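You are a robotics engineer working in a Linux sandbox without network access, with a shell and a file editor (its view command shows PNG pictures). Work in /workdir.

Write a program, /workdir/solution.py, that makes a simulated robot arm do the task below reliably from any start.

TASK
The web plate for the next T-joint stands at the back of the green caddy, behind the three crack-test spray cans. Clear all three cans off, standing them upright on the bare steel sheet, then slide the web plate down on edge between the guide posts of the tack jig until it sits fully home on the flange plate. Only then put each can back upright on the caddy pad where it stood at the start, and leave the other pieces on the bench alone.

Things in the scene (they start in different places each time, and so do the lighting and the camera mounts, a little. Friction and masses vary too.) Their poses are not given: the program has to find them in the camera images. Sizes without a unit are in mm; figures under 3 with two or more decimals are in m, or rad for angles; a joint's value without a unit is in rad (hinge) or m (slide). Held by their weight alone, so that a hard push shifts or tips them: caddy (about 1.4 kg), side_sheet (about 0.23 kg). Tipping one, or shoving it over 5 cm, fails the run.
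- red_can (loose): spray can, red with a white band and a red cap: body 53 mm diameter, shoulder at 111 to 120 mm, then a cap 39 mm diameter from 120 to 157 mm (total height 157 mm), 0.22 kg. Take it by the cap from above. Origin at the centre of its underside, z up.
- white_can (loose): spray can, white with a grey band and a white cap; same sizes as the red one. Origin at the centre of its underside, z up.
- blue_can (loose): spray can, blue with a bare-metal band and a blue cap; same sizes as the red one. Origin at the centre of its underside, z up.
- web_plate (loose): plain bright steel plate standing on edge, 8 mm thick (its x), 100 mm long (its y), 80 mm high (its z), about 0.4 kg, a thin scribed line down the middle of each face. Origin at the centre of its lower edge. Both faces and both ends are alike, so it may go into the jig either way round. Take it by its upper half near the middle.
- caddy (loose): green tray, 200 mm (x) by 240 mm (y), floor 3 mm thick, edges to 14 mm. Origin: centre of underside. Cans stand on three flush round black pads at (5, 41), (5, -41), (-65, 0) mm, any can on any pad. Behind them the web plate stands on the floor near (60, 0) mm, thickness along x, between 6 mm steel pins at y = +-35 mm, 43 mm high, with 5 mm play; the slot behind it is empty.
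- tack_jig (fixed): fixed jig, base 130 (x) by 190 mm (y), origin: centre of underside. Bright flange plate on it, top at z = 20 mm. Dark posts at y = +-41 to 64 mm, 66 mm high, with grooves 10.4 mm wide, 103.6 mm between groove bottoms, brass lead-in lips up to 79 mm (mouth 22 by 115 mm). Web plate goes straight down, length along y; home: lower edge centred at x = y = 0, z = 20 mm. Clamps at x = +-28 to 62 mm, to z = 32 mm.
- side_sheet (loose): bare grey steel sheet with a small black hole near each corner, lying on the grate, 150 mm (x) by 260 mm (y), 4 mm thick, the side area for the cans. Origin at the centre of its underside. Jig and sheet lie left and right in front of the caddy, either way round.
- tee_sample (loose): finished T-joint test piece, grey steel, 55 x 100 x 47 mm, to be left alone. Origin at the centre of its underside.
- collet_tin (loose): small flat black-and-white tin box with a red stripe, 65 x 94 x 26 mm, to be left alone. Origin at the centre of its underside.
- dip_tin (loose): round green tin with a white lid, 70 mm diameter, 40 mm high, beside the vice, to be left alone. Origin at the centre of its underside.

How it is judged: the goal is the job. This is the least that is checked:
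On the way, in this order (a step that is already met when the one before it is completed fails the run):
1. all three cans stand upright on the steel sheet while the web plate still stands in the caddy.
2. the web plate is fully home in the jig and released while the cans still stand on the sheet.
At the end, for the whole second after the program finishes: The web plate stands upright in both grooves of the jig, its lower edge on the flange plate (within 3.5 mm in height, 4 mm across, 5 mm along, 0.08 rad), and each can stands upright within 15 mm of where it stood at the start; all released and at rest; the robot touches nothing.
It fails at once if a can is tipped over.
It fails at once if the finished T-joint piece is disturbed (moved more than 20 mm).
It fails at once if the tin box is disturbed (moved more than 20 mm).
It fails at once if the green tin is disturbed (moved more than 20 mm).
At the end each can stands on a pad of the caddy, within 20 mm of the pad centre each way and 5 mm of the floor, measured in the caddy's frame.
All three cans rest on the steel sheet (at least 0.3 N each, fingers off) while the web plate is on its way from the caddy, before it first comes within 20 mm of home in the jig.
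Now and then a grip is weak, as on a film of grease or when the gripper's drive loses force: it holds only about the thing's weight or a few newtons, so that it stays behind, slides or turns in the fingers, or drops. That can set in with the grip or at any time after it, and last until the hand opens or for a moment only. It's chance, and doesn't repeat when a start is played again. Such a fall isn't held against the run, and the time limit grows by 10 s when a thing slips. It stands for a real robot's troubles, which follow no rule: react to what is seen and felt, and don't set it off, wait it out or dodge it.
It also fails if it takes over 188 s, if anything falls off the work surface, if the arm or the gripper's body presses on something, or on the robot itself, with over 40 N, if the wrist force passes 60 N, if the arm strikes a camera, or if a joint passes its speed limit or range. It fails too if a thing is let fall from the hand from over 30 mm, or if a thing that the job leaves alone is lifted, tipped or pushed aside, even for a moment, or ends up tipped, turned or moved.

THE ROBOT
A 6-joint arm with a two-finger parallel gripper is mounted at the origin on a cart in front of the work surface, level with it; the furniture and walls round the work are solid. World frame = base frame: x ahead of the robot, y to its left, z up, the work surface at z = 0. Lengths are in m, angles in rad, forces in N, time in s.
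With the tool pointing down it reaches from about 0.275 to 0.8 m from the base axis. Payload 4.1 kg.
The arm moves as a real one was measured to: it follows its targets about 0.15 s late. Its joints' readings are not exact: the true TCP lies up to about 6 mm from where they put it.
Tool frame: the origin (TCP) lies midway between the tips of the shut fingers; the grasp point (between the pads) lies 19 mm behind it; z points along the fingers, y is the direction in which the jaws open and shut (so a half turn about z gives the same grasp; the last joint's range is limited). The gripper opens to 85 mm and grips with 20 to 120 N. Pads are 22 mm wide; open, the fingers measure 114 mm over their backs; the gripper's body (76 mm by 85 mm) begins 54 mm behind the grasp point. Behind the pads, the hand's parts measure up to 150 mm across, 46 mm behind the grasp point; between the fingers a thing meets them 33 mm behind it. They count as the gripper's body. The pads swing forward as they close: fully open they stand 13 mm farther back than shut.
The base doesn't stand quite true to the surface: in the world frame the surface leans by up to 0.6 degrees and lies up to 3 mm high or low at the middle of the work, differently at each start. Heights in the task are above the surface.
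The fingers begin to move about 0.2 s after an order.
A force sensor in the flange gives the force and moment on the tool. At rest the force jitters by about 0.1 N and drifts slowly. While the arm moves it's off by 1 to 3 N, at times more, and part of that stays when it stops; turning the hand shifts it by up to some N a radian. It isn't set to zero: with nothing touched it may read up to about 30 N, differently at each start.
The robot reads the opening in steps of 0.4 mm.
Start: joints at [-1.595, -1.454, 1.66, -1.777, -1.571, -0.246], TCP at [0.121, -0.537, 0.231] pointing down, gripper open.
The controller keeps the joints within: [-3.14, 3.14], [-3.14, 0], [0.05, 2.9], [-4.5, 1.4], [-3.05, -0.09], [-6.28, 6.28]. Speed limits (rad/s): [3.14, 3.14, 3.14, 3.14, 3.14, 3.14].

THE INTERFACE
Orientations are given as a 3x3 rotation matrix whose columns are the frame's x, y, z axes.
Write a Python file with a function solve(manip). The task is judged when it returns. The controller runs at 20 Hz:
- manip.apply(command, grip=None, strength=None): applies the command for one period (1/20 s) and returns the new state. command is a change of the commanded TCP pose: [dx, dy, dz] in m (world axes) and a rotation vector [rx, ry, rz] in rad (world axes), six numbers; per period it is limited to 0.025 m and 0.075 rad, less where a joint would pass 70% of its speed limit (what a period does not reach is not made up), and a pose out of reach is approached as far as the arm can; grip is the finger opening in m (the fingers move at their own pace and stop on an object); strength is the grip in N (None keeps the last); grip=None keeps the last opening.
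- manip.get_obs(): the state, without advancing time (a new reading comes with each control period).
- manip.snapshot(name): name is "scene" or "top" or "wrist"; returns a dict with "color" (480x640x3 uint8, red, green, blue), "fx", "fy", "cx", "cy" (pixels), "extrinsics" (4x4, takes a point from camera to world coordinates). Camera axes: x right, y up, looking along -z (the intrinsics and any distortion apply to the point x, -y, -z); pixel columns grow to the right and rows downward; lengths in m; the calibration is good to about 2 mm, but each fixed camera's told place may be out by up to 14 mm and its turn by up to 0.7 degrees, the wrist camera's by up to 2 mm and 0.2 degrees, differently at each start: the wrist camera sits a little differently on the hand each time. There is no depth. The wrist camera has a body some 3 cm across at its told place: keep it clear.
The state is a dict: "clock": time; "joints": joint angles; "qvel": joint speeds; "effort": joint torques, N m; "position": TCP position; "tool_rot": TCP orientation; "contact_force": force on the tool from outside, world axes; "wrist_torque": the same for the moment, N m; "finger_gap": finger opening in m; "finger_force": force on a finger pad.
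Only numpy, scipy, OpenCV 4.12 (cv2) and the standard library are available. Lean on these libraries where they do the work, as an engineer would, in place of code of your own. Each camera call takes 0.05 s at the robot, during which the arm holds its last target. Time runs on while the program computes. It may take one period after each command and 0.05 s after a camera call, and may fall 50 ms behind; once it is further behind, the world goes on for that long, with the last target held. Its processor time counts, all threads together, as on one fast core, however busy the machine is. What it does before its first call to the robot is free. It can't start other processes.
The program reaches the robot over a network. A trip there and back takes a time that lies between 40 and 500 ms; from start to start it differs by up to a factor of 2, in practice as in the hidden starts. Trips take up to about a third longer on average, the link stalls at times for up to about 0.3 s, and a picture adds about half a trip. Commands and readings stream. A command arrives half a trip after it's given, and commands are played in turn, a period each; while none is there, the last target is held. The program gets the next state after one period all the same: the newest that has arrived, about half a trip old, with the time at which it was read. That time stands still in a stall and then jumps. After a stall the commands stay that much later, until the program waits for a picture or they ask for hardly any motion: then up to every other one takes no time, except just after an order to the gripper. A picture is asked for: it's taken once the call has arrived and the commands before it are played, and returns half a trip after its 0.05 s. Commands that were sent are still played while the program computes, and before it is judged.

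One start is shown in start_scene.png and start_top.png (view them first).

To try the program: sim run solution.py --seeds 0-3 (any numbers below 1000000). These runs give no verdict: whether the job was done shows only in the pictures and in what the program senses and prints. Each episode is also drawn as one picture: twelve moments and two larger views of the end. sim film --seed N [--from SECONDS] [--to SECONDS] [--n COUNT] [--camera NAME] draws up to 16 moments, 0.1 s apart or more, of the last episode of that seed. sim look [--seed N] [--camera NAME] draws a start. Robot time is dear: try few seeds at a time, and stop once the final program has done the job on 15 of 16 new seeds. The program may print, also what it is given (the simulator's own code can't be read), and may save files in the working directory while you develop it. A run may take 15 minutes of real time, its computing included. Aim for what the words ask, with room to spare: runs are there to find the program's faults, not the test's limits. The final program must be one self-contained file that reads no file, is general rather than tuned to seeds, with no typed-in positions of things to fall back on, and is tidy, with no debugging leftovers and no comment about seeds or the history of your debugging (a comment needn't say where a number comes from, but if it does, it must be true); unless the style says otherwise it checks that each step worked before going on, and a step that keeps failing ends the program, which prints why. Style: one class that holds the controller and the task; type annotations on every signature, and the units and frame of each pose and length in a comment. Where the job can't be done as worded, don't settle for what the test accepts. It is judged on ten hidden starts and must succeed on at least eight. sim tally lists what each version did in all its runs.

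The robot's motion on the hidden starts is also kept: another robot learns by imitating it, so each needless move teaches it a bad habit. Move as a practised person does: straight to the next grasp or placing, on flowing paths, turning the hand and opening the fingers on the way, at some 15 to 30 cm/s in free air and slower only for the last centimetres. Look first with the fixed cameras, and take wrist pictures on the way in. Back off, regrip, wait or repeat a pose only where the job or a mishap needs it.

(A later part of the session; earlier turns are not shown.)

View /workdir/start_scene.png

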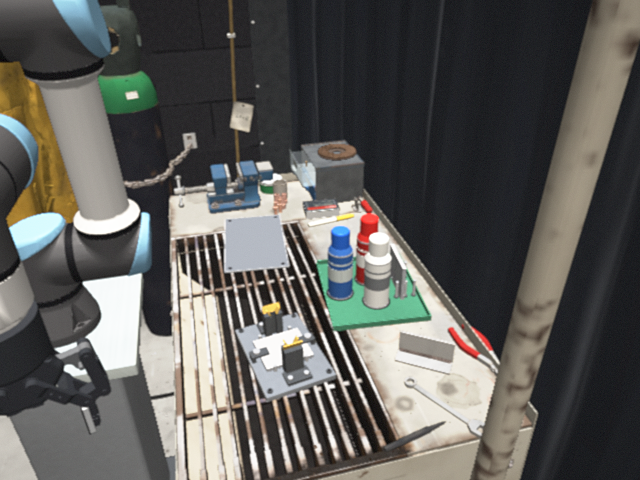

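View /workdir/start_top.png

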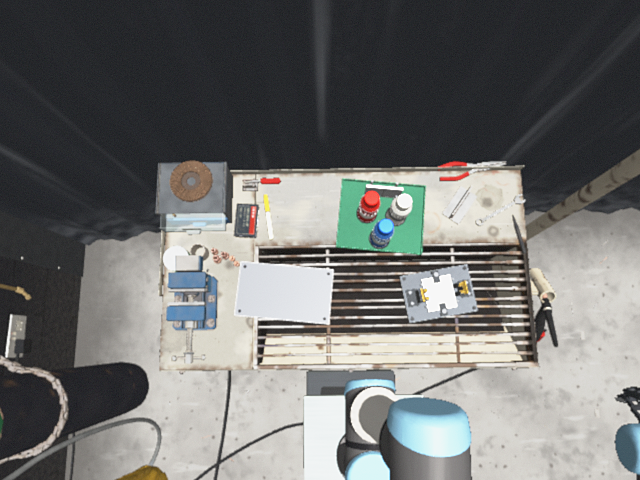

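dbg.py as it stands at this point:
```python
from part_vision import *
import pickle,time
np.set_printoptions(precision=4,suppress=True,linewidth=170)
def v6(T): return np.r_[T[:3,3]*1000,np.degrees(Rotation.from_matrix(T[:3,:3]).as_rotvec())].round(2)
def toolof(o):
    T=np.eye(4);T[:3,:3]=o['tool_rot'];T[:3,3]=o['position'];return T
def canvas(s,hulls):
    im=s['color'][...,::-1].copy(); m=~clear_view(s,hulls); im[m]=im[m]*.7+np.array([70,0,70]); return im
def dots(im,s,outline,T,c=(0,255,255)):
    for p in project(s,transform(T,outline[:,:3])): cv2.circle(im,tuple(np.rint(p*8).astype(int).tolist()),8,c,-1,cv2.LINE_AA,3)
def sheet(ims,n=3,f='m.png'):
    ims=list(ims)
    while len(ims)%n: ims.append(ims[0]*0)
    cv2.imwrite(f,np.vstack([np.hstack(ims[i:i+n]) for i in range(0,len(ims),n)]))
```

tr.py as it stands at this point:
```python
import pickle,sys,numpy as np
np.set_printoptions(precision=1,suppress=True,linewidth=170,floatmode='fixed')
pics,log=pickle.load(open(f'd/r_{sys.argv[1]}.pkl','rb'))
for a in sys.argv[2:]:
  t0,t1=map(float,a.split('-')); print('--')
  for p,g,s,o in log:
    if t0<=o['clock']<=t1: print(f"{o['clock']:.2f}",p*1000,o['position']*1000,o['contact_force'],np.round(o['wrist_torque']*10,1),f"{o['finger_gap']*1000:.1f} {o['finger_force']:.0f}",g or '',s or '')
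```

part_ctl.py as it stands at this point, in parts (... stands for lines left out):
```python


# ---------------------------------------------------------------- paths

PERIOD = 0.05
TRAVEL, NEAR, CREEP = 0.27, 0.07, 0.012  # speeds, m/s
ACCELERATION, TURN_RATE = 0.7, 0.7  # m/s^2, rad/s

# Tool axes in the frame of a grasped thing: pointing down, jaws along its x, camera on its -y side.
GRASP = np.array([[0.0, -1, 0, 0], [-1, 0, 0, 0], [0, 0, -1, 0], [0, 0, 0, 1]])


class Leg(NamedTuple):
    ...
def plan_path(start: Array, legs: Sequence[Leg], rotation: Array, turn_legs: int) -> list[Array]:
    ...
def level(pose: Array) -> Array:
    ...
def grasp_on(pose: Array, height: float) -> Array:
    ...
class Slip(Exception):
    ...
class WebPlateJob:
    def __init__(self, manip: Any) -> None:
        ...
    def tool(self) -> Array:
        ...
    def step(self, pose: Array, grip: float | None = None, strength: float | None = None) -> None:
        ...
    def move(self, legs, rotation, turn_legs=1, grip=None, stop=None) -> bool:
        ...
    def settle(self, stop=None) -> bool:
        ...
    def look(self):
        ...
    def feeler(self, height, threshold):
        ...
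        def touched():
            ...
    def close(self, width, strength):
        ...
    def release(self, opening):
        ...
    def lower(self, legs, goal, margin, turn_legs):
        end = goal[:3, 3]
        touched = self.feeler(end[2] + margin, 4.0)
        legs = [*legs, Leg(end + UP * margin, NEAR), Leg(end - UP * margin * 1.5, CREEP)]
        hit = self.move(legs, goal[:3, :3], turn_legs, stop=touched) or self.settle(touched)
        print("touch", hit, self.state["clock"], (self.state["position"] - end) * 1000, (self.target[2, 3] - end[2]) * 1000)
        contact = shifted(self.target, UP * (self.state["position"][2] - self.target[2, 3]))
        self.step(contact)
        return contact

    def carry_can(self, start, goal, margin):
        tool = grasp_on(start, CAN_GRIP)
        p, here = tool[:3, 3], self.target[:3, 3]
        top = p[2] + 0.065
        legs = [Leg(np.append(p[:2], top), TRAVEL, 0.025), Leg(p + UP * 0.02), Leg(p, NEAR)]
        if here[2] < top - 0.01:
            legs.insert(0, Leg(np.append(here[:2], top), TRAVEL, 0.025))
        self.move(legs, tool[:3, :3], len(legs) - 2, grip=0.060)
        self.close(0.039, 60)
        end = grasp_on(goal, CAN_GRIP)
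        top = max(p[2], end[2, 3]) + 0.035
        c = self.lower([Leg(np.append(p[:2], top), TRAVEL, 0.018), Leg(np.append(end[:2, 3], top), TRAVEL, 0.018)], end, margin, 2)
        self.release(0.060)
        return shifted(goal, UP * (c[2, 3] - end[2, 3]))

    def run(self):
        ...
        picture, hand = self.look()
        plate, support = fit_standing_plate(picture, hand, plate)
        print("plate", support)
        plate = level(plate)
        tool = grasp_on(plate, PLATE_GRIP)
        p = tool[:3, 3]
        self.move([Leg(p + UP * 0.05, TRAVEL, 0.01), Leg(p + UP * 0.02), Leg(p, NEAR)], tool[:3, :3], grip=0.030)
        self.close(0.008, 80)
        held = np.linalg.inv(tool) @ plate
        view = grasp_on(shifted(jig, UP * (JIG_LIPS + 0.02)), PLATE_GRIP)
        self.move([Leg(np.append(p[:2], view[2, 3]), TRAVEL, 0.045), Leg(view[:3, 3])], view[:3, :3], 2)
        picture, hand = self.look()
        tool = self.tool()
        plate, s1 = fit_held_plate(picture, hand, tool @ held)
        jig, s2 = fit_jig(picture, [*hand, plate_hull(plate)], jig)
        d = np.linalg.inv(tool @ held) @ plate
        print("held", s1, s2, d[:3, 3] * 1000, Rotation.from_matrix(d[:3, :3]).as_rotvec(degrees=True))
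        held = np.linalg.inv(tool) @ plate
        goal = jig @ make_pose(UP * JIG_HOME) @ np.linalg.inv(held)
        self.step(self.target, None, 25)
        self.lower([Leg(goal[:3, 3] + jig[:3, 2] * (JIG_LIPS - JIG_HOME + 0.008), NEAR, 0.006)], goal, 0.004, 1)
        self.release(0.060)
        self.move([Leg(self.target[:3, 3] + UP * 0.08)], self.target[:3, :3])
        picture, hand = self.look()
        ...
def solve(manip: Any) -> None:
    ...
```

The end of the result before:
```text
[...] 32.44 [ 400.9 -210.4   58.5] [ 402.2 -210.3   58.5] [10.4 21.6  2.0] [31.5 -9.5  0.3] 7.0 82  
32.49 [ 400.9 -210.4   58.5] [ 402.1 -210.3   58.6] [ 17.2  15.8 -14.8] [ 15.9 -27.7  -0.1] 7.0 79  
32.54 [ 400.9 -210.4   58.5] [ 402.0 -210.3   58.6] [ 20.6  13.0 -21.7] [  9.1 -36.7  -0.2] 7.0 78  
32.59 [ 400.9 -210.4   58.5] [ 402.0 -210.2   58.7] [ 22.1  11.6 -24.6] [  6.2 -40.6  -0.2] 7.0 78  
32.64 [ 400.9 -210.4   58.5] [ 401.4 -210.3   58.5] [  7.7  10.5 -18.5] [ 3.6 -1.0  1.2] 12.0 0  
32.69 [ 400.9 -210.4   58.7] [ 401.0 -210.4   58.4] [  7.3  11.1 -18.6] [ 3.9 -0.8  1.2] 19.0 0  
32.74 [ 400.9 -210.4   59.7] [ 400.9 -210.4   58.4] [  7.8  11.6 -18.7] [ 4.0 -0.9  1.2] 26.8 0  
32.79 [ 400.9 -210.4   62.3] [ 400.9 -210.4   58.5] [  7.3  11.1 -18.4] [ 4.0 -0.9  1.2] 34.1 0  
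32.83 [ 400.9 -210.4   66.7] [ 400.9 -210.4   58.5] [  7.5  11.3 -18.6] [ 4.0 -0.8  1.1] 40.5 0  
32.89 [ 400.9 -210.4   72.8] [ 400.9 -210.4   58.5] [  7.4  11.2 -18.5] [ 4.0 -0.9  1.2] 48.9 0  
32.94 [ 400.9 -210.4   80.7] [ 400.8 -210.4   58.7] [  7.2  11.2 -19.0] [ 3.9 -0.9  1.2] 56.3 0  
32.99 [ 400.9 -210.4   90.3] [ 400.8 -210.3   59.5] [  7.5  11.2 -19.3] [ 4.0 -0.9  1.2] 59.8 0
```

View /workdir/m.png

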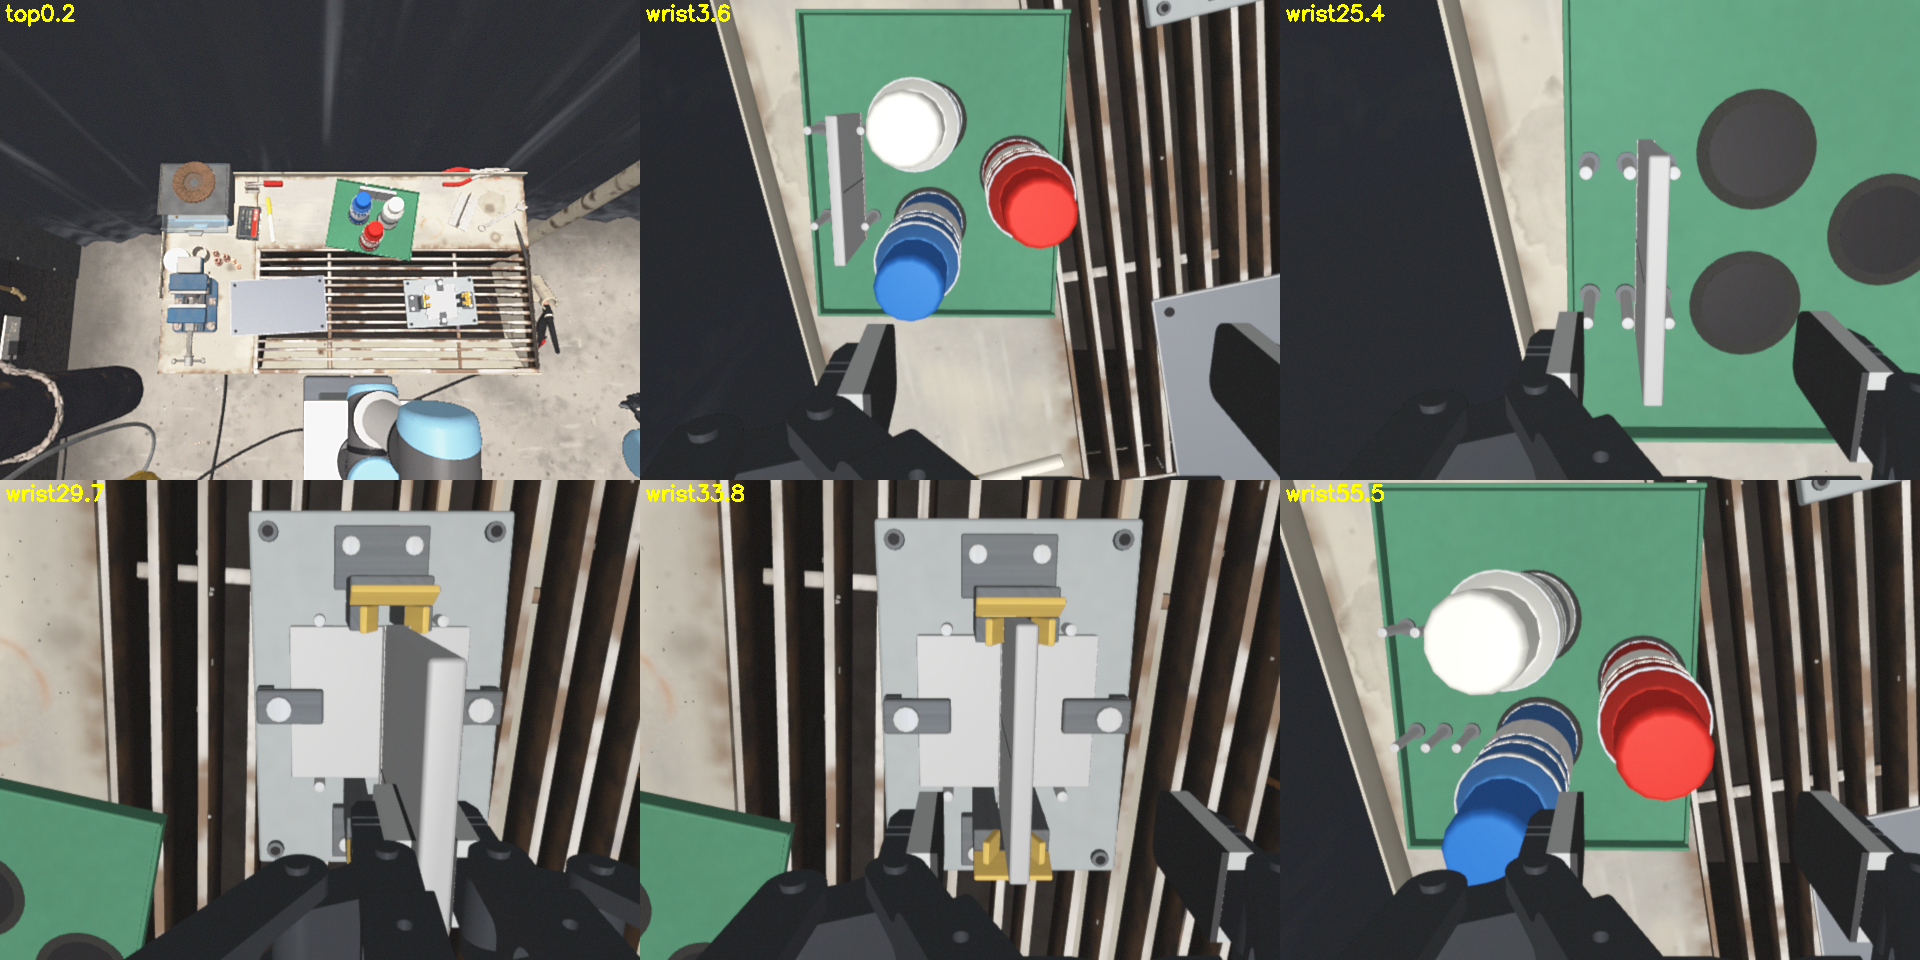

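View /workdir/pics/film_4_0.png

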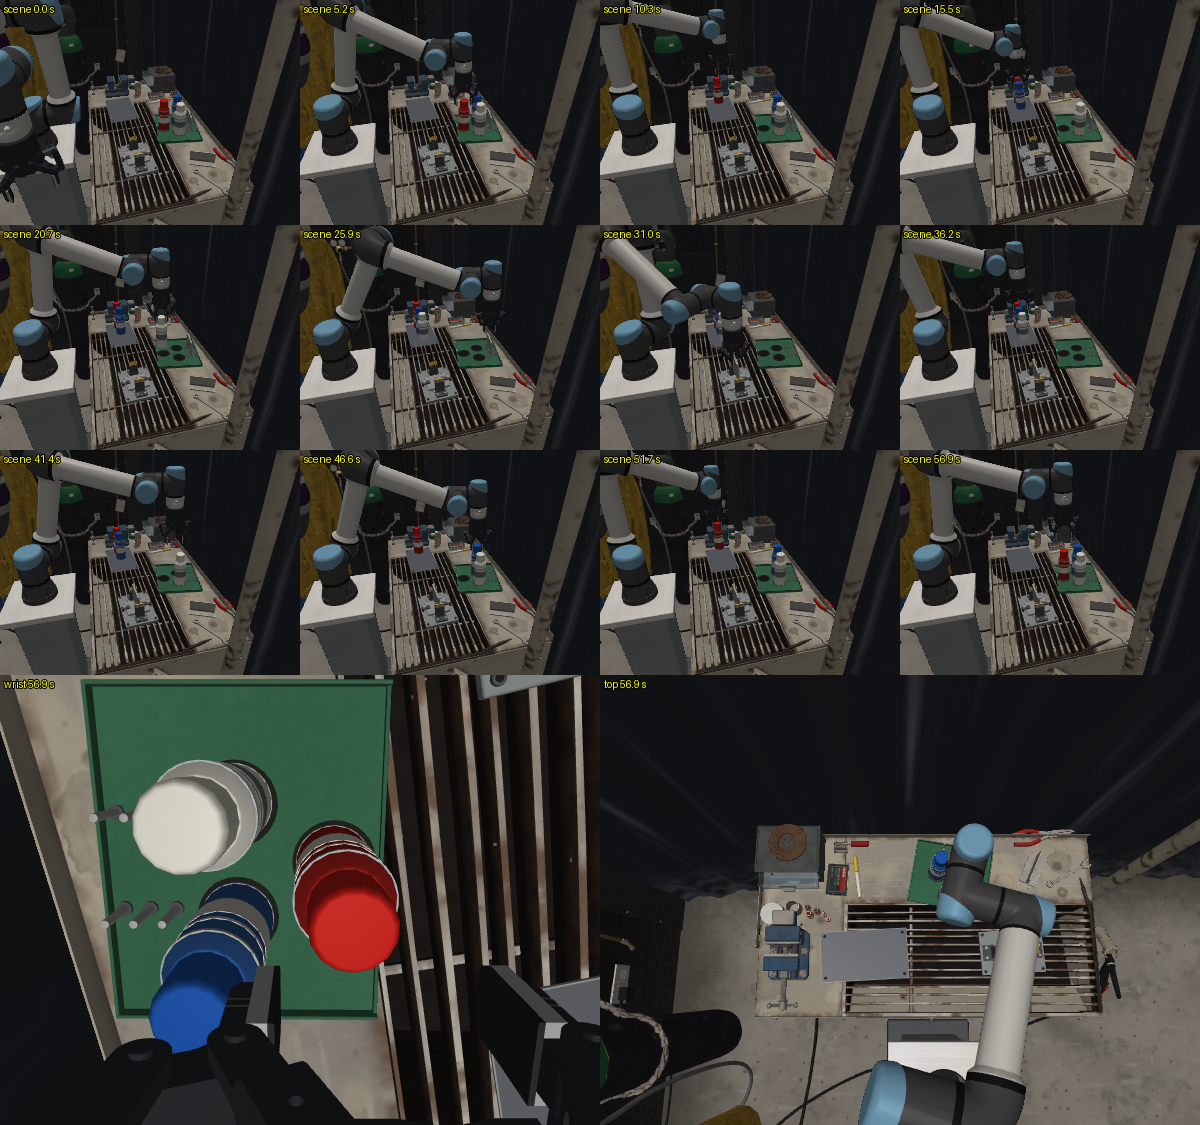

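```bash
cd /workdir; cat > t3.py <<'E'
from dbg import *
pics,log=pickle.load(open('d/r_0.pkl','rb'))
def big(s,outs,x0,y0,w=160,h=400,k=4):
    im=cv2.resize(s['color'][y0:y0+h,x0:x0+w,::-1],None,fx=k,fy=k,interpolation=cv2.INTER_CUBIC)
    for o,T in outs:
        for p in project(s,transform(T,o[:,:3])): cv2.circle(im,tuple(np.rint(((p-(x0,y0)+.5)*k-.5)*8).astype(int).tolist()),12,(0,0,255),-1,cv2.LINE_AA,3)
    return im
if __name__=='__main__':
    H=[hand_hulls(toolof(p[2]),p[2]['finger_gap']) for p in pics]; S=[p[1] for p in pics]
    c0=spot_caddy(S[0]); c=level=fit_caddy(S[1],H[1],c0).pose; print('caddy',v6(c)); c=make_pose(c[:3,3],UP*yaw_of(c))
    p=fit_standing_plate(S[2],H[2],c@make_pose((.06,0,.003))).pose; print('plate',v6(p))
    G=np.array([[0.0, -1, 0, 0], [-1, 0, 0, 0], [0, 0, -1, 0], [0, 0, 0, 1]])
    g=toolof(pics[3][2])@G@make_pose((0,0,-PLATE_GRIP)); q=fit_held_plate(S[3],H[3],g).pose; print('held',v6(g),v6(q))
    j=fit_jig(S[3],H[3]+[plate_hull(q)],shifted(spot_jig(S[0]),c[:3,3]-c0[:3,3])).pose; print('jig',v6(j))
    j2=fit_jig(S[4],H[4]+[plate_hull(j@make_pose((0,0,.02)))],j).pose; print('jig',v6(j2)); h=j2@make_pose((0,0,.02))
    sheet([big(S[2],[(plate_outline(S[2],p),p)],290,50),big(S[3],[(plate_outline(S[3],q),q)],330,80),big(S[4],[(plate_outline(S[4],h),h)],300,50)])
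E
python3 t3.py; python3 tr.py 0 26.6-28
```

View /workdir/m.png

```text
caddy [636.52 -34.61  -2.33   0.31   0.72 -10.69]
plate [697.82 -40.68  -0.16   0.03   0.3  -10.51]
held [ 403.25 -206.84   96.43    0.03    0.04    2.72] [ 404.81 -204.79   95.64    0.04   -0.2     2.7 ]
jig [ 401.79 -207.85   -1.33    0.47    0.41    2.59]
jig [ 401.79 -207.79   -1.26    0.48    0.58    2.6 ]
--
26.62 [697.8 -40.7  42.8] [697.7 -40.7  43.6] [  8.9  10.1 -19.9] [ 4.0 -1.2  1.2] 29.9 0  
26.67 [697.8 -40.7  42.8] [697.8 -40.7  43.2] [  9.2  10.3 -19.7] [ 4.1 -1.2  1.3] 29.9 0  
26.72 [697.8 -40.7  42.8] [697.8 -40.7  43.0] [  9.1  10.1 -19.7] [ 4.0 -1.2  1.3] 29.9 0  
26.77 [697.8 -40.7  42.8] [697.8 -40.7  42.9] [  9.3   9.8 -19.8] [ 4.1 -1.2  1.3] 29.9 0  
26.82 [697.8 -40.7  42.8] [697.8 -40.7  42.9] [  9.3   9.9 -19.6] [ 3.9 -1.4  1.2] 27.5 0  
26.87 [697.8 -40.7  42.8] [697.8 -40.7  42.9] [  9.0   9.8 -19.8] [ 3.9 -1.3  1.3] 20.4 0  
26.92 [697.8 -40.7  42.8] [697.8 -40.7  42.8] [  9.2   9.8 -19.7] [ 3.9 -1.3  1.2] 13.0 0  
26.92 [697.8 -40.7  42.8] [697.8 -40.7  42.8] [  9.2   9.8 -19.7] [ 3.9 -1.3  1.2] 13.0 0  
26.92 [697.8 -40.7  42.8] [697.8 -40.7  42.8] [  9.2   9.8 -19.7] [ 3.9 -1.3  1.2] 13.0 0  
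26.92 [697.8 -40.7  42.8] [697.8 -40.7  42.8] [  9.2   9.8 -19.7] [ 3.9 -1.3  1.2] 13.0 0  
26.92 [697.8 -40.7  42.8] [697.8 -40.7  42.8] [  9.2   9.8 -19.7] [ 3.9 -1.3  1.2] 13.0 0  
27.17 [697.8 -40.7  42.8] [697.9 -40.7  43.0] [  9.3  10.1 -18.4] [ 4.1 -1.6  1.3] 7.0 79  
27.22 [697.8 -40.7  42.8] [697.9 -40.7  43.0] [  9.3  10.1 -18.4] [ 4.2 -1.6  1.2] 7.0 79  
27.27 [697.8 -40.7  43.0] [697.9 -40.7  43.0] [  9.3  10.3 -18.1] [ 4.2 -1.6  1.3] 7.0 79  
27.32 [697.8 -40.7  44.1] [697.9 -40.7  43.0] [  9.3  10.2 -18.3] [ 4.2 -1.6  1.2] 7.0 79  
27.37 [697.8 -40.7  46.7] [697.9 -40.7  43.0] [  9.5  10.1 -18.4] [ 4.1 -1.6  1.3] 7.0 79  
27.42 [697.8 -40.7  51.1] [697.9 -40.7  43.0] [  9.4  10.1 -18.2] [ 4.1 -1.6  1.2] 7.0 79  
27.47 [697.8 -40.7  57.2] [697.9 -40.7  43.0] [  9.5  10.1 -18.7] [ 4.0 -2.2  1.3] 7.0 79  
27.52 [697.8 -40.7  65.1] [697.9 -40.7  43.1] [ 10.0  10.3 -21.2] [ 3.8 -3.0  1.3] 7.0 79  
27.57 [697.8 -40.7  74.7] [697.6 -40.6  43.3] [  9.2  10.3 -24.0] [ 4.2 -1.1  1.3] 7.0 79  
27.62 [697.8 -40.7  85.9] [697.4 -40.6  44.5] [  9.0  10.9 -24.6] [ 4.3 -1.0  1.3] 7.0 79  
27.67 [697.6 -40.8  97.6] [697.4 -40.6  47.0] [  8.9  10.5 -25.1] [ 4.2 -1.3  1.3] 7.0 79  
27.72 [696.5 -41.5 108.2] [697.3 -40.6  51.2] [  9.4  10.8 -25.5] [ 4.2 -1.3  1.3] 7.0 79  
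27.77 [694.2 -42.7 116.9] [697.4 -40.6  56.9] [  8.9  10.6 -24.7] [ 4.1 -1.1  1.3] 7.0 78  
27.82 [690.9 -44.6 123.9] [697.4 -40.6  64.4] [  9.8  11.2 -25.3] [ 4.4 -1.1  1.3] 7.0 78  
27.87 [686.5 -47.0 129.5] [697.5 -40.6  73.4] [  9.3   9.8 -24.8] [ 4.4 -1.4  1.3] 7.0 78  
27.92 [681.0 -50.2 133.9] [697.4 -40.8  83.6] [ 10.1   9.6 -24.7] [ 4.4 -1.6  1.3] 7.0 78  
27.97 [674.2 -54.0 137.0] [697.0 -41.1  94.1] [  9.4   9.8 -23.9] [ 4.5 -1.8  1.2] 7.0 78
```

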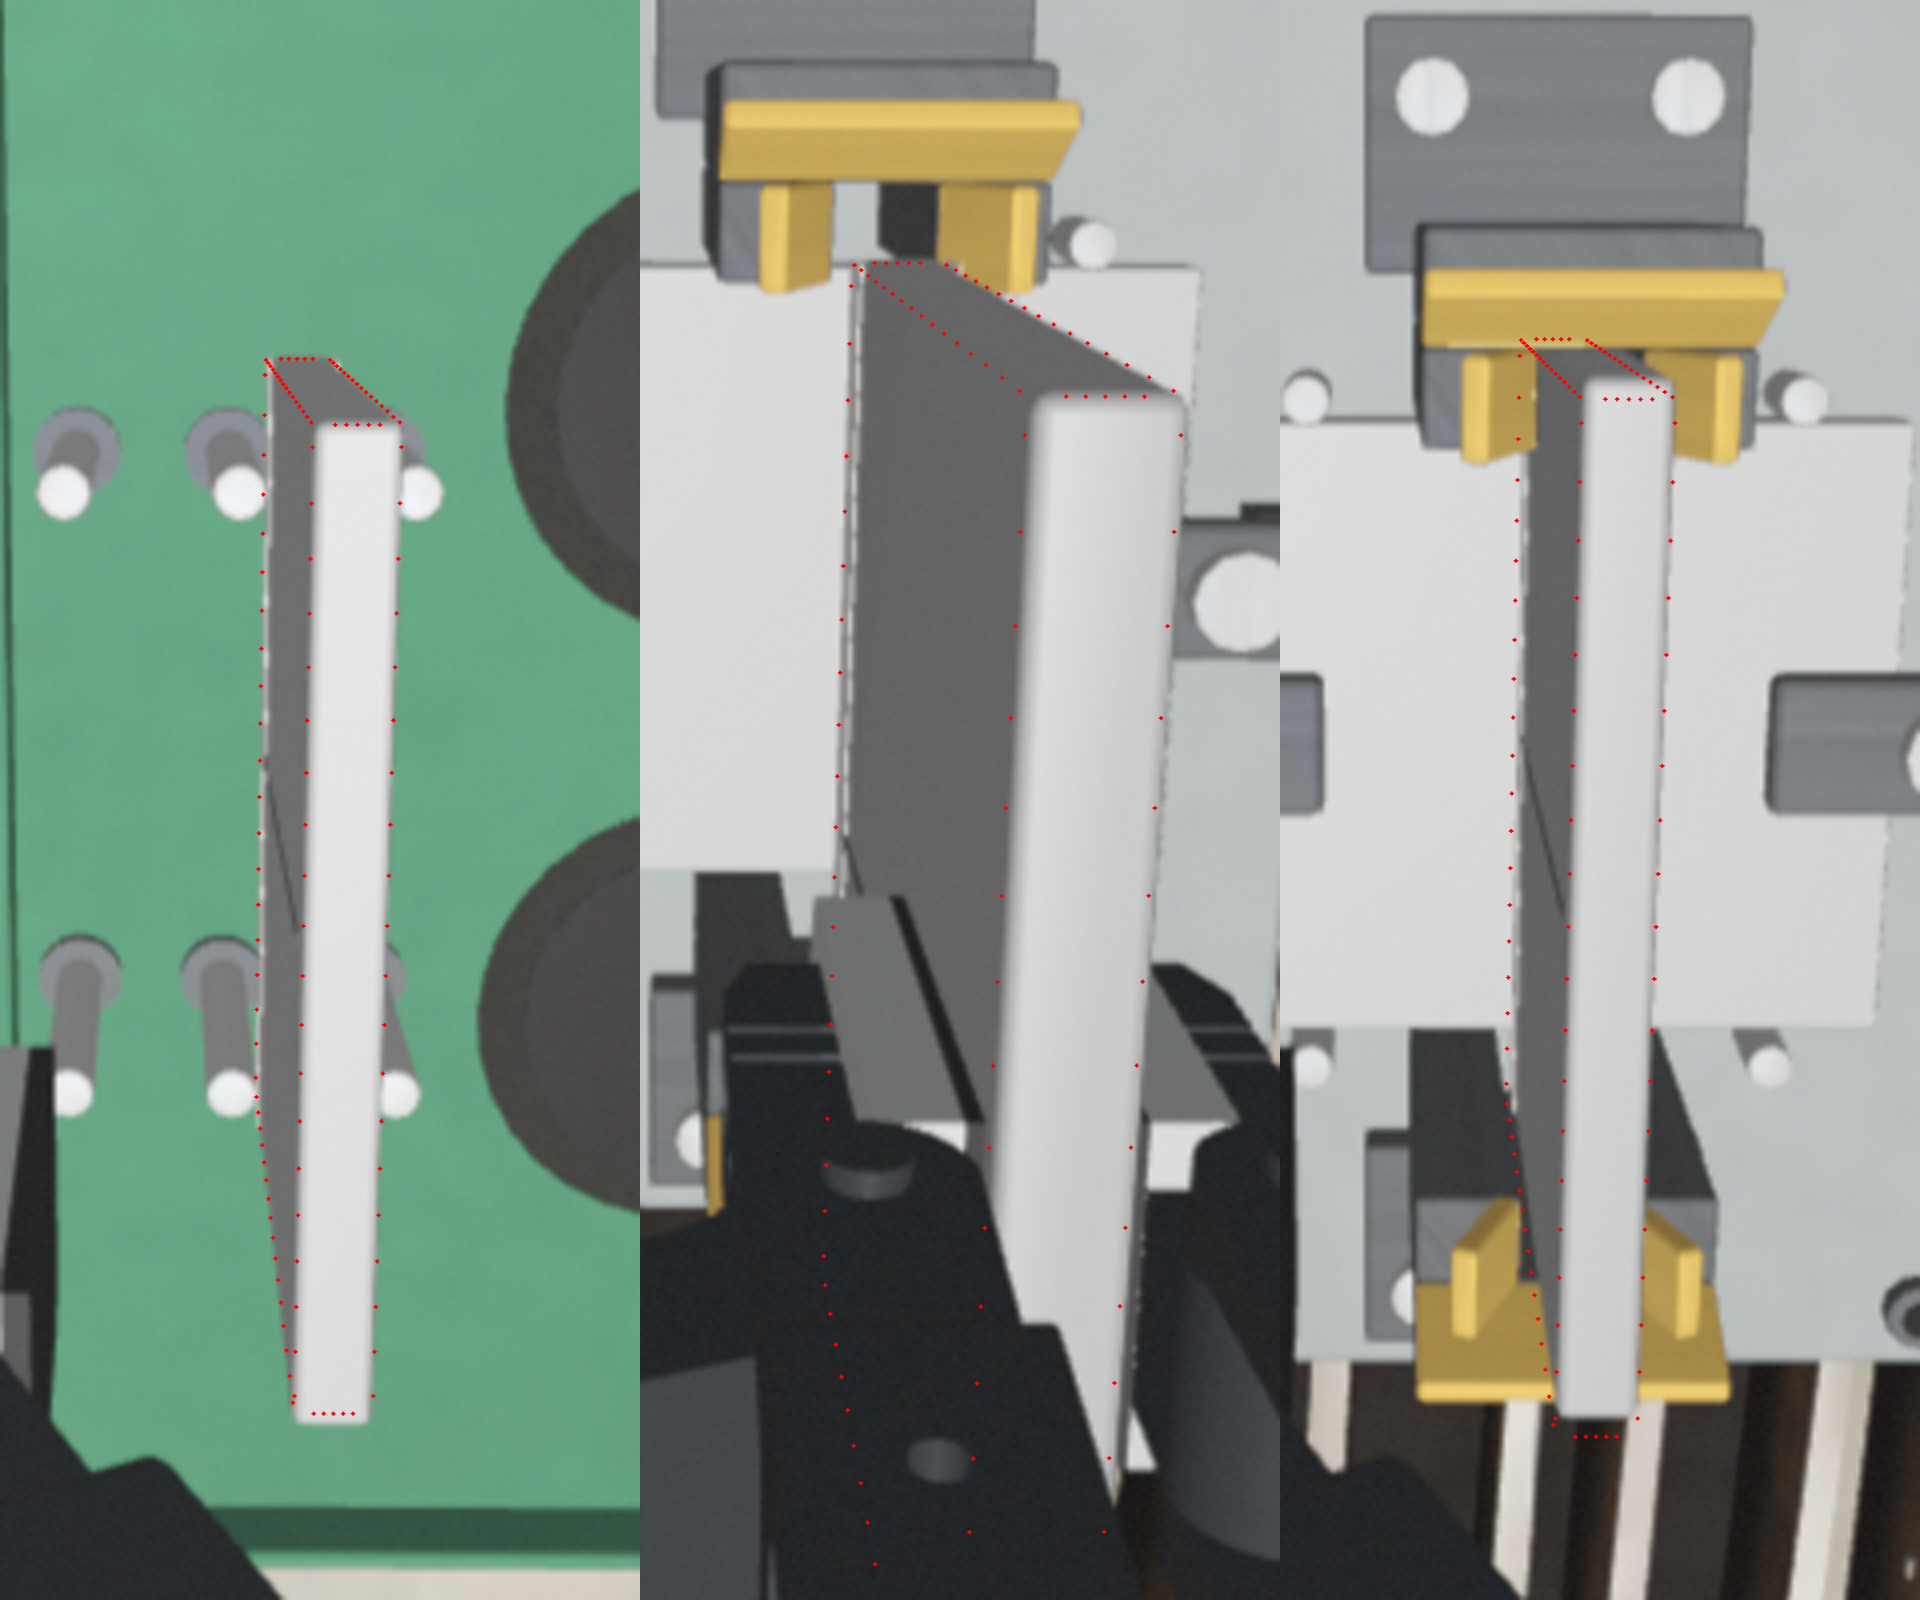

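```bash
cd /workdir; python3 - <<'E'
s=open('part_ctl.py').read()
s=s.replace("self.close(0.039, 60)","self.close(0.039, 20)").replace("self.close(0.008, 80)","self.close(0.008, 20)")
s=s.replace("        self.step(contact)\n","""        if not hasattr(self,'pushed'):
            self.pushed=1; self.push(-UP,0.007,45)
            contact = shifted(self.target, UP * (self.state["position"][2] - self.target[2, 3]))
        self.step(contact)
""")
s=s.replace("    def carry_can(","""    def push(self,d,dist,fmax):
        f0=self.state['contact_force'].copy(); p0=self.target[:3,3].copy(); out=[]
        for i in range(int(dist/0.00015)):
            self.step(shifted(self.target,np.array(d)*0.00015)); f=(f0-self.state['contact_force'])@d
            if i%3==0: out.append(f"{(self.state['position']-p0)@d*1000:.1f}:{f:.0f}")
            if f>fmax: break
        print('push',d,self.state['clock'],p0*1000,*out)
    def carry_can(""")
a=s.index("        held = np.linalg.inv(tool) @ plate\n        goal"); b=s.index("def solve")
s=s[:a]+"""        goal = level(jig) @ make_pose(UP * JIG_HOME) @ np.linalg.inv(held); R=goal[:3,:3]
        print('jig',jig[:3,3]*1000)
        for h in (0.06,0.035,0.008):
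            c=goal[:3,3]+UP*h
            self.move([Leg(c,0.04)],R); self.settle(); self.look()
            if h<0.05:
                for d in (jig[:3,0],-jig[:3,0],jig[:3,1],-jig[:3,1]):
                    self.push(d,0.005,5); self.move([Leg(c,0.04)],R); self.settle()
        self.push(-UP,0.015,45)
        self.move([Leg(self.state['position'],0.04)],R); self.look()
        self.release(0.06)
        self.move([Leg(self.target[:3, 3] + UP * 0.08)], self.target[:3, :3]); self.look()


"""+s[b:]
s=s.replace("TRAVEL, NEAR, CREEP = 0.27, 0.07, 0.012","TRAVEL, NEAR, CREEP = 0.27, 0.07, 0.006")
s=s.replace("        c = self.lower([Leg(np.append(p[:2], top), TRAVEL, 0.018), Leg(np.append(end[:2, 3], top), TRAVEL, 0.018)], end, margin, 2)","        self.move([Leg(np.append(p[:2], top), TRAVEL, 0.018), Leg(np.append(end[:2, 3], top), TRAVEL, 0.018)],end[:3,:3],2); self.look()\n        c = self.lower([], end, margin, 1)")
open('exp.py','w').write(open('part_vision.py').read()+s+open('harness.py').read())
E
sim run exp.py --seeds 0-1
```

```text
seed 0: ran (55.74 s, 0.41 s of it while the program computed)
  peaks (forces smoothed over 0.04 s; joint_speed as a share of its limit): {'wrist_N': 57.62, 'joint_speed': 0.26}
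  printed:
    0.9795918367346939 [0.7948717948717948, 0.8860759493670886, 0.918918918918919]
    closed 0.038368 23.020006120204926
    touch True 9.775 [-0.04  0.    2.61] 0.8844168475534431
    push [-0. -0. -1.] 11.075 [394.2  310.47 128.56] -1.6:2 -1.2:11 -1.0:18 -0.9:17 -0.8:26 -0.6:29 -0.5:34 -0.3:37 -0.2:44
    closed 0.038368 22.579216361045837
    touch True 18.7083 [-0.12 -0.02  0.91] -0.5094155929183108
    closed 0.038368 22.647172808647156
    touch True 26.4 [-0.02  0.01 -0.15] -1.709415590459784
    plate 0.897196261682243
    closed 0.007744 28.249874711036682
    held 0.7777777777777778 0.99375 [ 1.91  1.82 -2.51] [ 0.01 -0.16 -0.  ]
    jig [ 401.81 -207.84   -1.33]
    push [ 1.    0.05 -0.01] 37.625 [ 401.81 -207.84   96.67] 0.1:-0 0.1:0 0.3:2 0.6:3 1.0:3 1.4:3 1.9:3 2.3:3 2.7:4
    push [-1.   -0.05  0.01] 38.525 [ 401.81 -207.84   96.67] -0.2:1 -0.1:3 0.0:5
    push [-0.04  1.    0.01] 39.725 [ 401.81 -207.84   96.67] 0.2:-1 0.2:-1 0.4:-0 0.8:0 1.2:1 1.4:3 1.6:5
    push [ 0.04 -1.   -0.01] 41.625 [ 401.81 -207.84   96.67] -0.3:-0 -0.2:0 0.0:1 0.5:1 0.9:1 1.4:1 1.8:1 2.2:1 2.5:3
    push [ 1.    0.05 -0.01] 44.0583 [ 401.81 -207.84   69.67] 0.4:0 0.4:1 0.5:3 0.6:5
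    push [-1.   -0.05  0.01] 44.9667 [ 401.81 -207.84   69.67] -0.4:1 -0.3:2 -0.2:4
    push [-0.04  1.    0.01] 46.1167 [ 401.81 -207.84   69.67] 0.3:-1 0.2:-1 0.3:1 0.6:1 1.1:1 1.4:4
    push [ 0.04 -1.   -0.01] 48.1667 [ 401.81 -207.84   69.67] -0.3:0 -0.3:0 -0.1:0 0.3:1 0.8:1 1.2:1 1.7:1 2.1:0 2.4:3 2.6:5
    push [-0. -0. -1.] 52.2667 [ 401.81 -207.84   69.67] -0.0:0 -0.0:0 0.2:2 0.6:2 1.0:2 1.5:2 1.9:1 2.4:2 2.8:2 3.3:1 3.7:2 4.2:2 4.6:1 5.0:2 5.5:1 5.8:2 6.2:2 6.7:2 6.9:10 7.0:17 7.1:26 7.2:34 7.3:41 7.4:49
    log 1
seed 1: ran (59.95 s, 0.41 s of it while the program computed)
  peaks (forces smoothed over 0.04 s; joint_speed as a share of its limit): {'wrist_N': 58.5, 'joint_speed': 0.22}
  printed:
    0.9568965517241379 [0.972972972972973, 0.7397260273972602, 0.8987341772151899]
    closed 0.038368 21.222226917743683
    touch True 10.7417 [ 0.01 -0.04  2.08] -0.015583150608261542
    push [-0. -0. -1.] 12.0417 [ 425.84 -316.56  124.05] -2.0:3 -1.8:12 -1.6:18 -1.5:23 -1.3:26 -1.2:31 -1.1:36 -0.9:39 -0.8:44
    closed 0.038368 19.924767315387726
    touch True 19.8917 [-0.01 -0.02  1.91] -0.20941559353294947
    closed 0.038368 19.811376929283142
    touch True 28.0583 [-0.02 -0.02  0.04] -2.009415589845159
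    plate 0.954954954954955
    closed 0.007744 26.405543088912964
    held 0.875 1.0 [ 2.8  -0.75 -4.28] [ 0.36 -0.07  0.05]
    jig [409.66 238.27  -1.29]
    push [ 1.    0.1  -0.01] 39.4833 [409.66 238.27  96.71] -0.3:-0 -0.3:-0 -0.2:-0 0.2:-0 0.6:-0 1.0:1 1.3:3 1.5:5
    push [-1.   -0.1   0.01] 40.9833 [409.66 238.27  96.71] -0.0:-1 0.2:-0 0.4:-1 0.7:-0 1.2:0 1.4:2 1.6:5
    push [-0.1   1.   -0.01] 43.1833 [409.66 238.27  96.71] -0.0:-0 -0.0:-0 0.1:0 0.4:0 0.9:0 1.3:0 1.8:-0 2.2:0 2.7:1 2.9:3 3.2:5
    push [ 0.1  -1.    0.01] 44.6833 [409.66 238.27  96.71] -0.1:-0 0.0:-0 0.1:0 0.5:0 0.8:2 1.0:5
    push [ 1.    0.1  -0.01] 47.8917 [409.66 238.27  69.71] -0.3:0 -0.3:0 -0.2:0 0.2:0 0.7:1 0.9:2 1.1:4
    push [-1.   -0.1   0.01] 49.2917 [409.66 238.27  69.71] 0.0:0 0.2:0 0.4:0 0.8:0 1.1:1 1.3:5
    push [-0.1   1.   -0.01] 51.5417 [409.66 238.27  69.71] -0.0:-0 -0.0:0 0.1:-0 0.4:-0 0.9:0 1.3:0 1.8:-0 2.2:-0 2.7:-1 2.9:2 3.2:4
    push [ 0.1  -1.    0.01] 52.8917 [409.66 238.27  69.71] -0.1:-0 0.0:-0 0.1:-0 0.5:0 0.7:4
    push [-0. -0. -1.] 56.2417 [409.66 238.27  69.71] 0.3:0 0.3:0 0.4:0 0.8:0 1.2:-0 1.6:0 2.1:-0 2.6:-0 3.0:-0 3.5:-1 3.9:-0 4.4:-0 4.8:0 5.0:6 5.1:12 5.2:18 5.3:26 5.4:35 5.5:43
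    log 2
seed 0 drawn, picture: /workdir/pics/film_6_0.png
seed 1 drawn, picture: /workdir/pics/film_6_1.png
2 run
```

```bash
cd /workdir; cat > t4.py <<'E'
from t3 import *
G=np.array([[0.0, -1, 0, 0], [-1, 0, 0, 0], [0, 0, -1, 0], [0, 0, 0, 1]])
ims=[]
for r,k in ((0,0),(1,0),(2,1)):
    D={p[0]:p for p in pickle.load(open(f'd/p1_{k}.pkl','rb'))[0]}; mount=np.linalg.inv(toolof(D['c30'][2]))@D['c30'][1]['extrinsics']
    pics,log=pickle.load(open(f'd/r_{r}.pkl','rb'))
    c0=spot_caddy(pics[0][1]); j=spot_jig(pics[0][1]); print('run',r)
    for n,s,o,i in pics[1:]:
        T=s['extrinsics']@np.linalg.inv(mount); H=hand_hulls(T,o['finger_gap'])
        if i==pics[1][3]: c=fit_caddy(s,H,c0).pose; j=shifted(j,c[:3,3]-c0[:3,3]); print(v6(c))
        if T[0,3]>.66: print(n,'plate',v6(fit_standing_plate(s,H,make_pose(c[:3,3],UP*yaw_of(c))@make_pose((.06,0,.003))).pose))
        if o['finger_gap']<.01:
            g=T@G@make_pose((0,0,-PLATE_GRIP)); q=fit_held_plate(s,H,g); J=fit_jig(s,H+[plate_hull(q.pose)],j)
            print(n,(T[:3,3]*1000).round(1),'held',v6(np.linalg.inv(g)@q.pose),round(q.support,2),'jig',v6(J.pose),round(J.support,2))
            if T[2,3]>.13 or T[2,3]<.066: ims.append(big(s,[(plate_outline(s,q.pose),q.pose)],350,100,130,300,3))
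sheet(ims,5)
E
python3 t4.py
```

View /workdir/m.png

```text
run 0
[636.52 -34.61  -2.34   0.31   0.72 -10.69]
wrist25.4 plate [697.82 -40.67  -0.22   0.03   0.31 -10.53]
wrist29.7 [ 405.9 -205.5  139.4] held [-2.66  1.84 -5.57  0.3   0.02  0.02] 0.7 jig [ 401.79 -207.86   -1.34    0.47    0.4     2.59] 0.99
run 1
[636.52 -34.61  -2.33   0.31   0.71 -10.69]
wrist29.5 plate [697.61 -40.56  -0.16   0.06   0.47 -10.56]
wrist33.8 [ 405.8 -205.5  139.5] held [-0.82  0.6  -2.97  0.02 -0.16  0.  ] 0.78 jig [ 401.81 -207.84   -1.34    0.49    0.4     2.58] 0.99
wrist35.0 [ 401.6 -207.7  121.4] held [-0.85  0.74 -3.32  0.1  -0.19 -0.01] 0.79 jig [ 402.01 -207.9    -1.25    0.45    0.46    2.56] 1.0
wrist36.3 [ 401.9 -207.7   96.6] held [-0.67  0.3  -2.4  -0.13 -0.18 -0.01] 0.79 jig [ 402.09 -207.9    -1.23    0.49    0.47    2.55] 0.99
wrist43.5 [ 402.2 -207.7   69.7] held [-0.7   0.59 -2.05  0.09 -0.2  -0.03] 0.76 jig [ 402.25 -207.86   -1.06    0.5     0.44    2.55] 0.99
wrist52.9 [ 403.4 -209.    62.6] held [-0.95  2.63 -1.93  1.68 -0.1  -0.05] 0.63 jig [ 402.26 -207.74   -1.13    0.51    0.54    2.55] 0.99
run 2
[635.16  60.02  -5.93  -0.18   0.58   8.46]
wrist31.3 plate [695.36  70.12  -3.73  -0.1    1.02   8.74]
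wrist35.5 [414.4 234.1 135.9] held [ 1.21  0.03 -4.38  0.03 -0.07  0.06] 0.89 jig [409.66 238.27  -1.3   -0.38   0.83   5.66] 1.0
wrist36.8 [409.4 238.2 121.4] held [ 1.25  0.06 -4.27  0.11 -0.09  0.08] 0.91 jig [409.7  238.25  -1.29  -0.38   0.82   5.69] 1.0
wrist38.3 [409.4 238.2  96.4] held [ 1.18  0.11 -4.39  0.14 -0.08  0.04] 0.88 jig [409.79 238.4   -1.23  -0.4    0.93   5.67] 0.99
wrist46.8 [409.4 238.2  69.4] held [ 1.12  1.88 -3.73  1.63 -0.1  -0.03] 0.71 jig [409.94 238.56  -1.13  -0.37   0.96   5.67] 1.0
wrist56.9 [410.6 238.6  64.4] held [ 0.61  2.39 -4.35  1.81  0.07 -0.  ] 0.62 jig [409.85 238.59  -1.28  -0.38   0.99   5.68] 1.0
```

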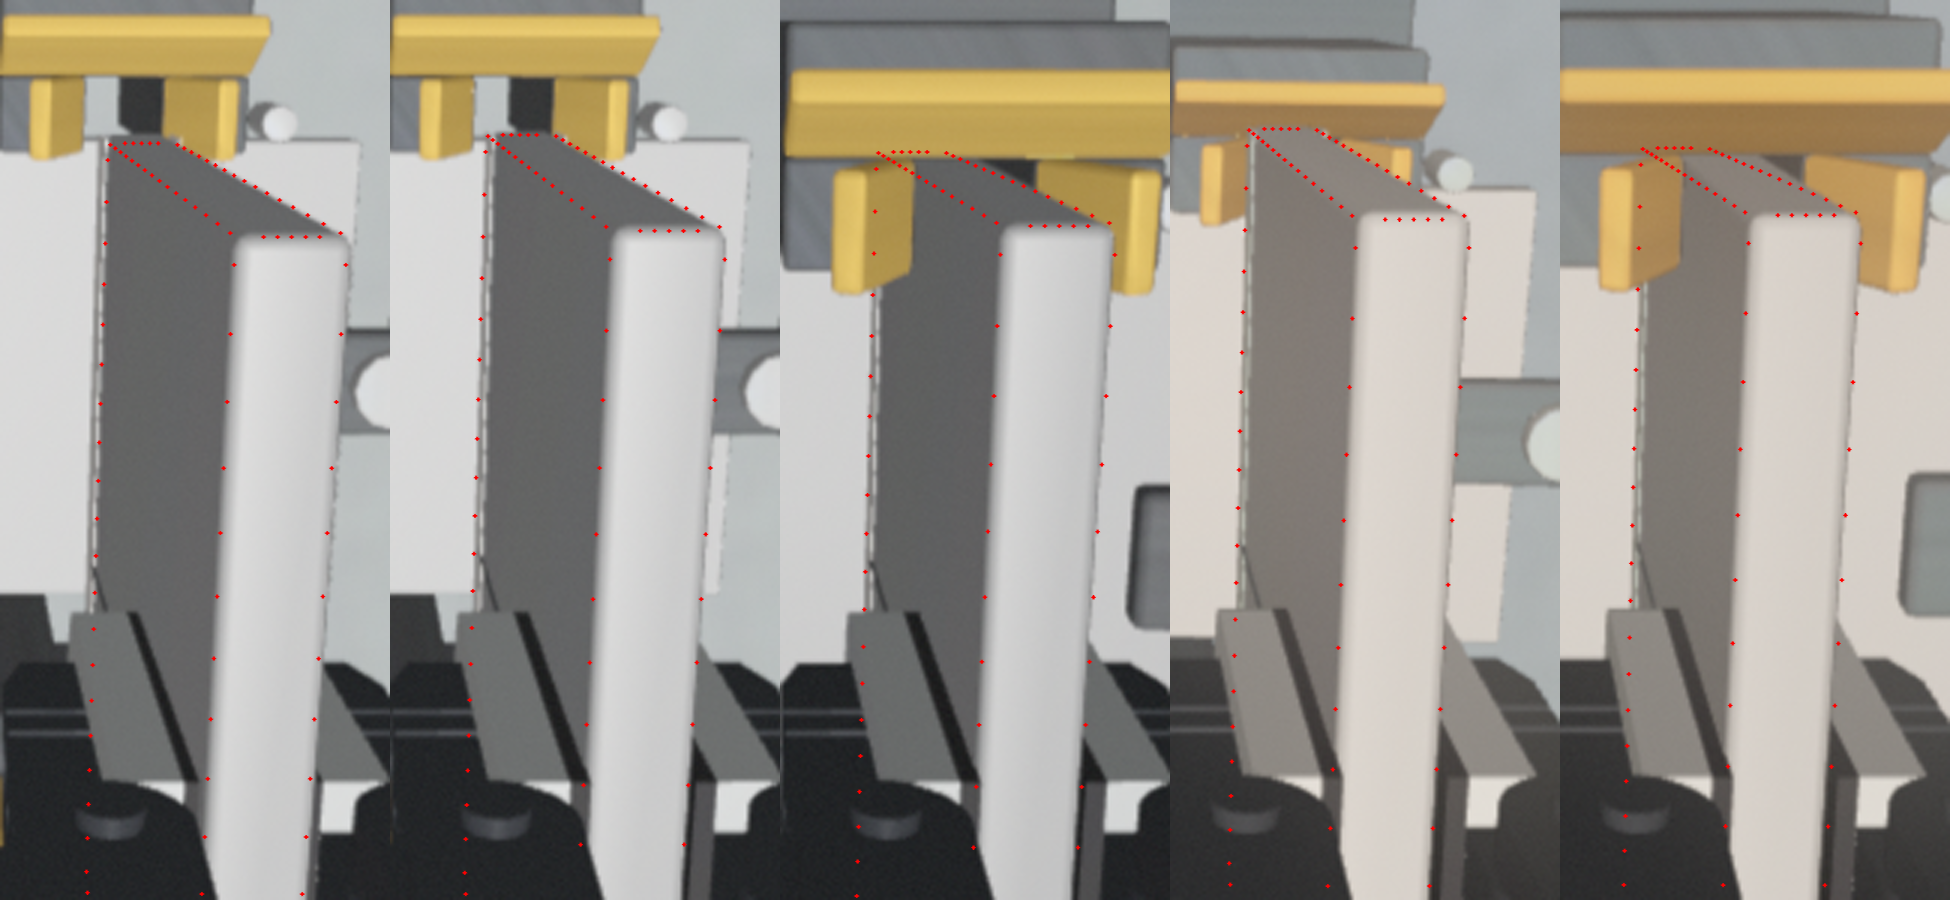

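```bash
cd /workdir; python3 -c "
from dbg import *
ims=[]
for r in (1,2):
    pics,log=pickle.load(open(f'd/r_{r}.pkl','rb'))
    ims+=[canvas(p[1],hand_hulls(toolof(p[2]),p[2]['finger_gap'])) if i==2 else p[1]['color'][...,::-1] for i,p in enumerate(pics[2:5])]
sheet(ims)"
```

View /workdir/m.png

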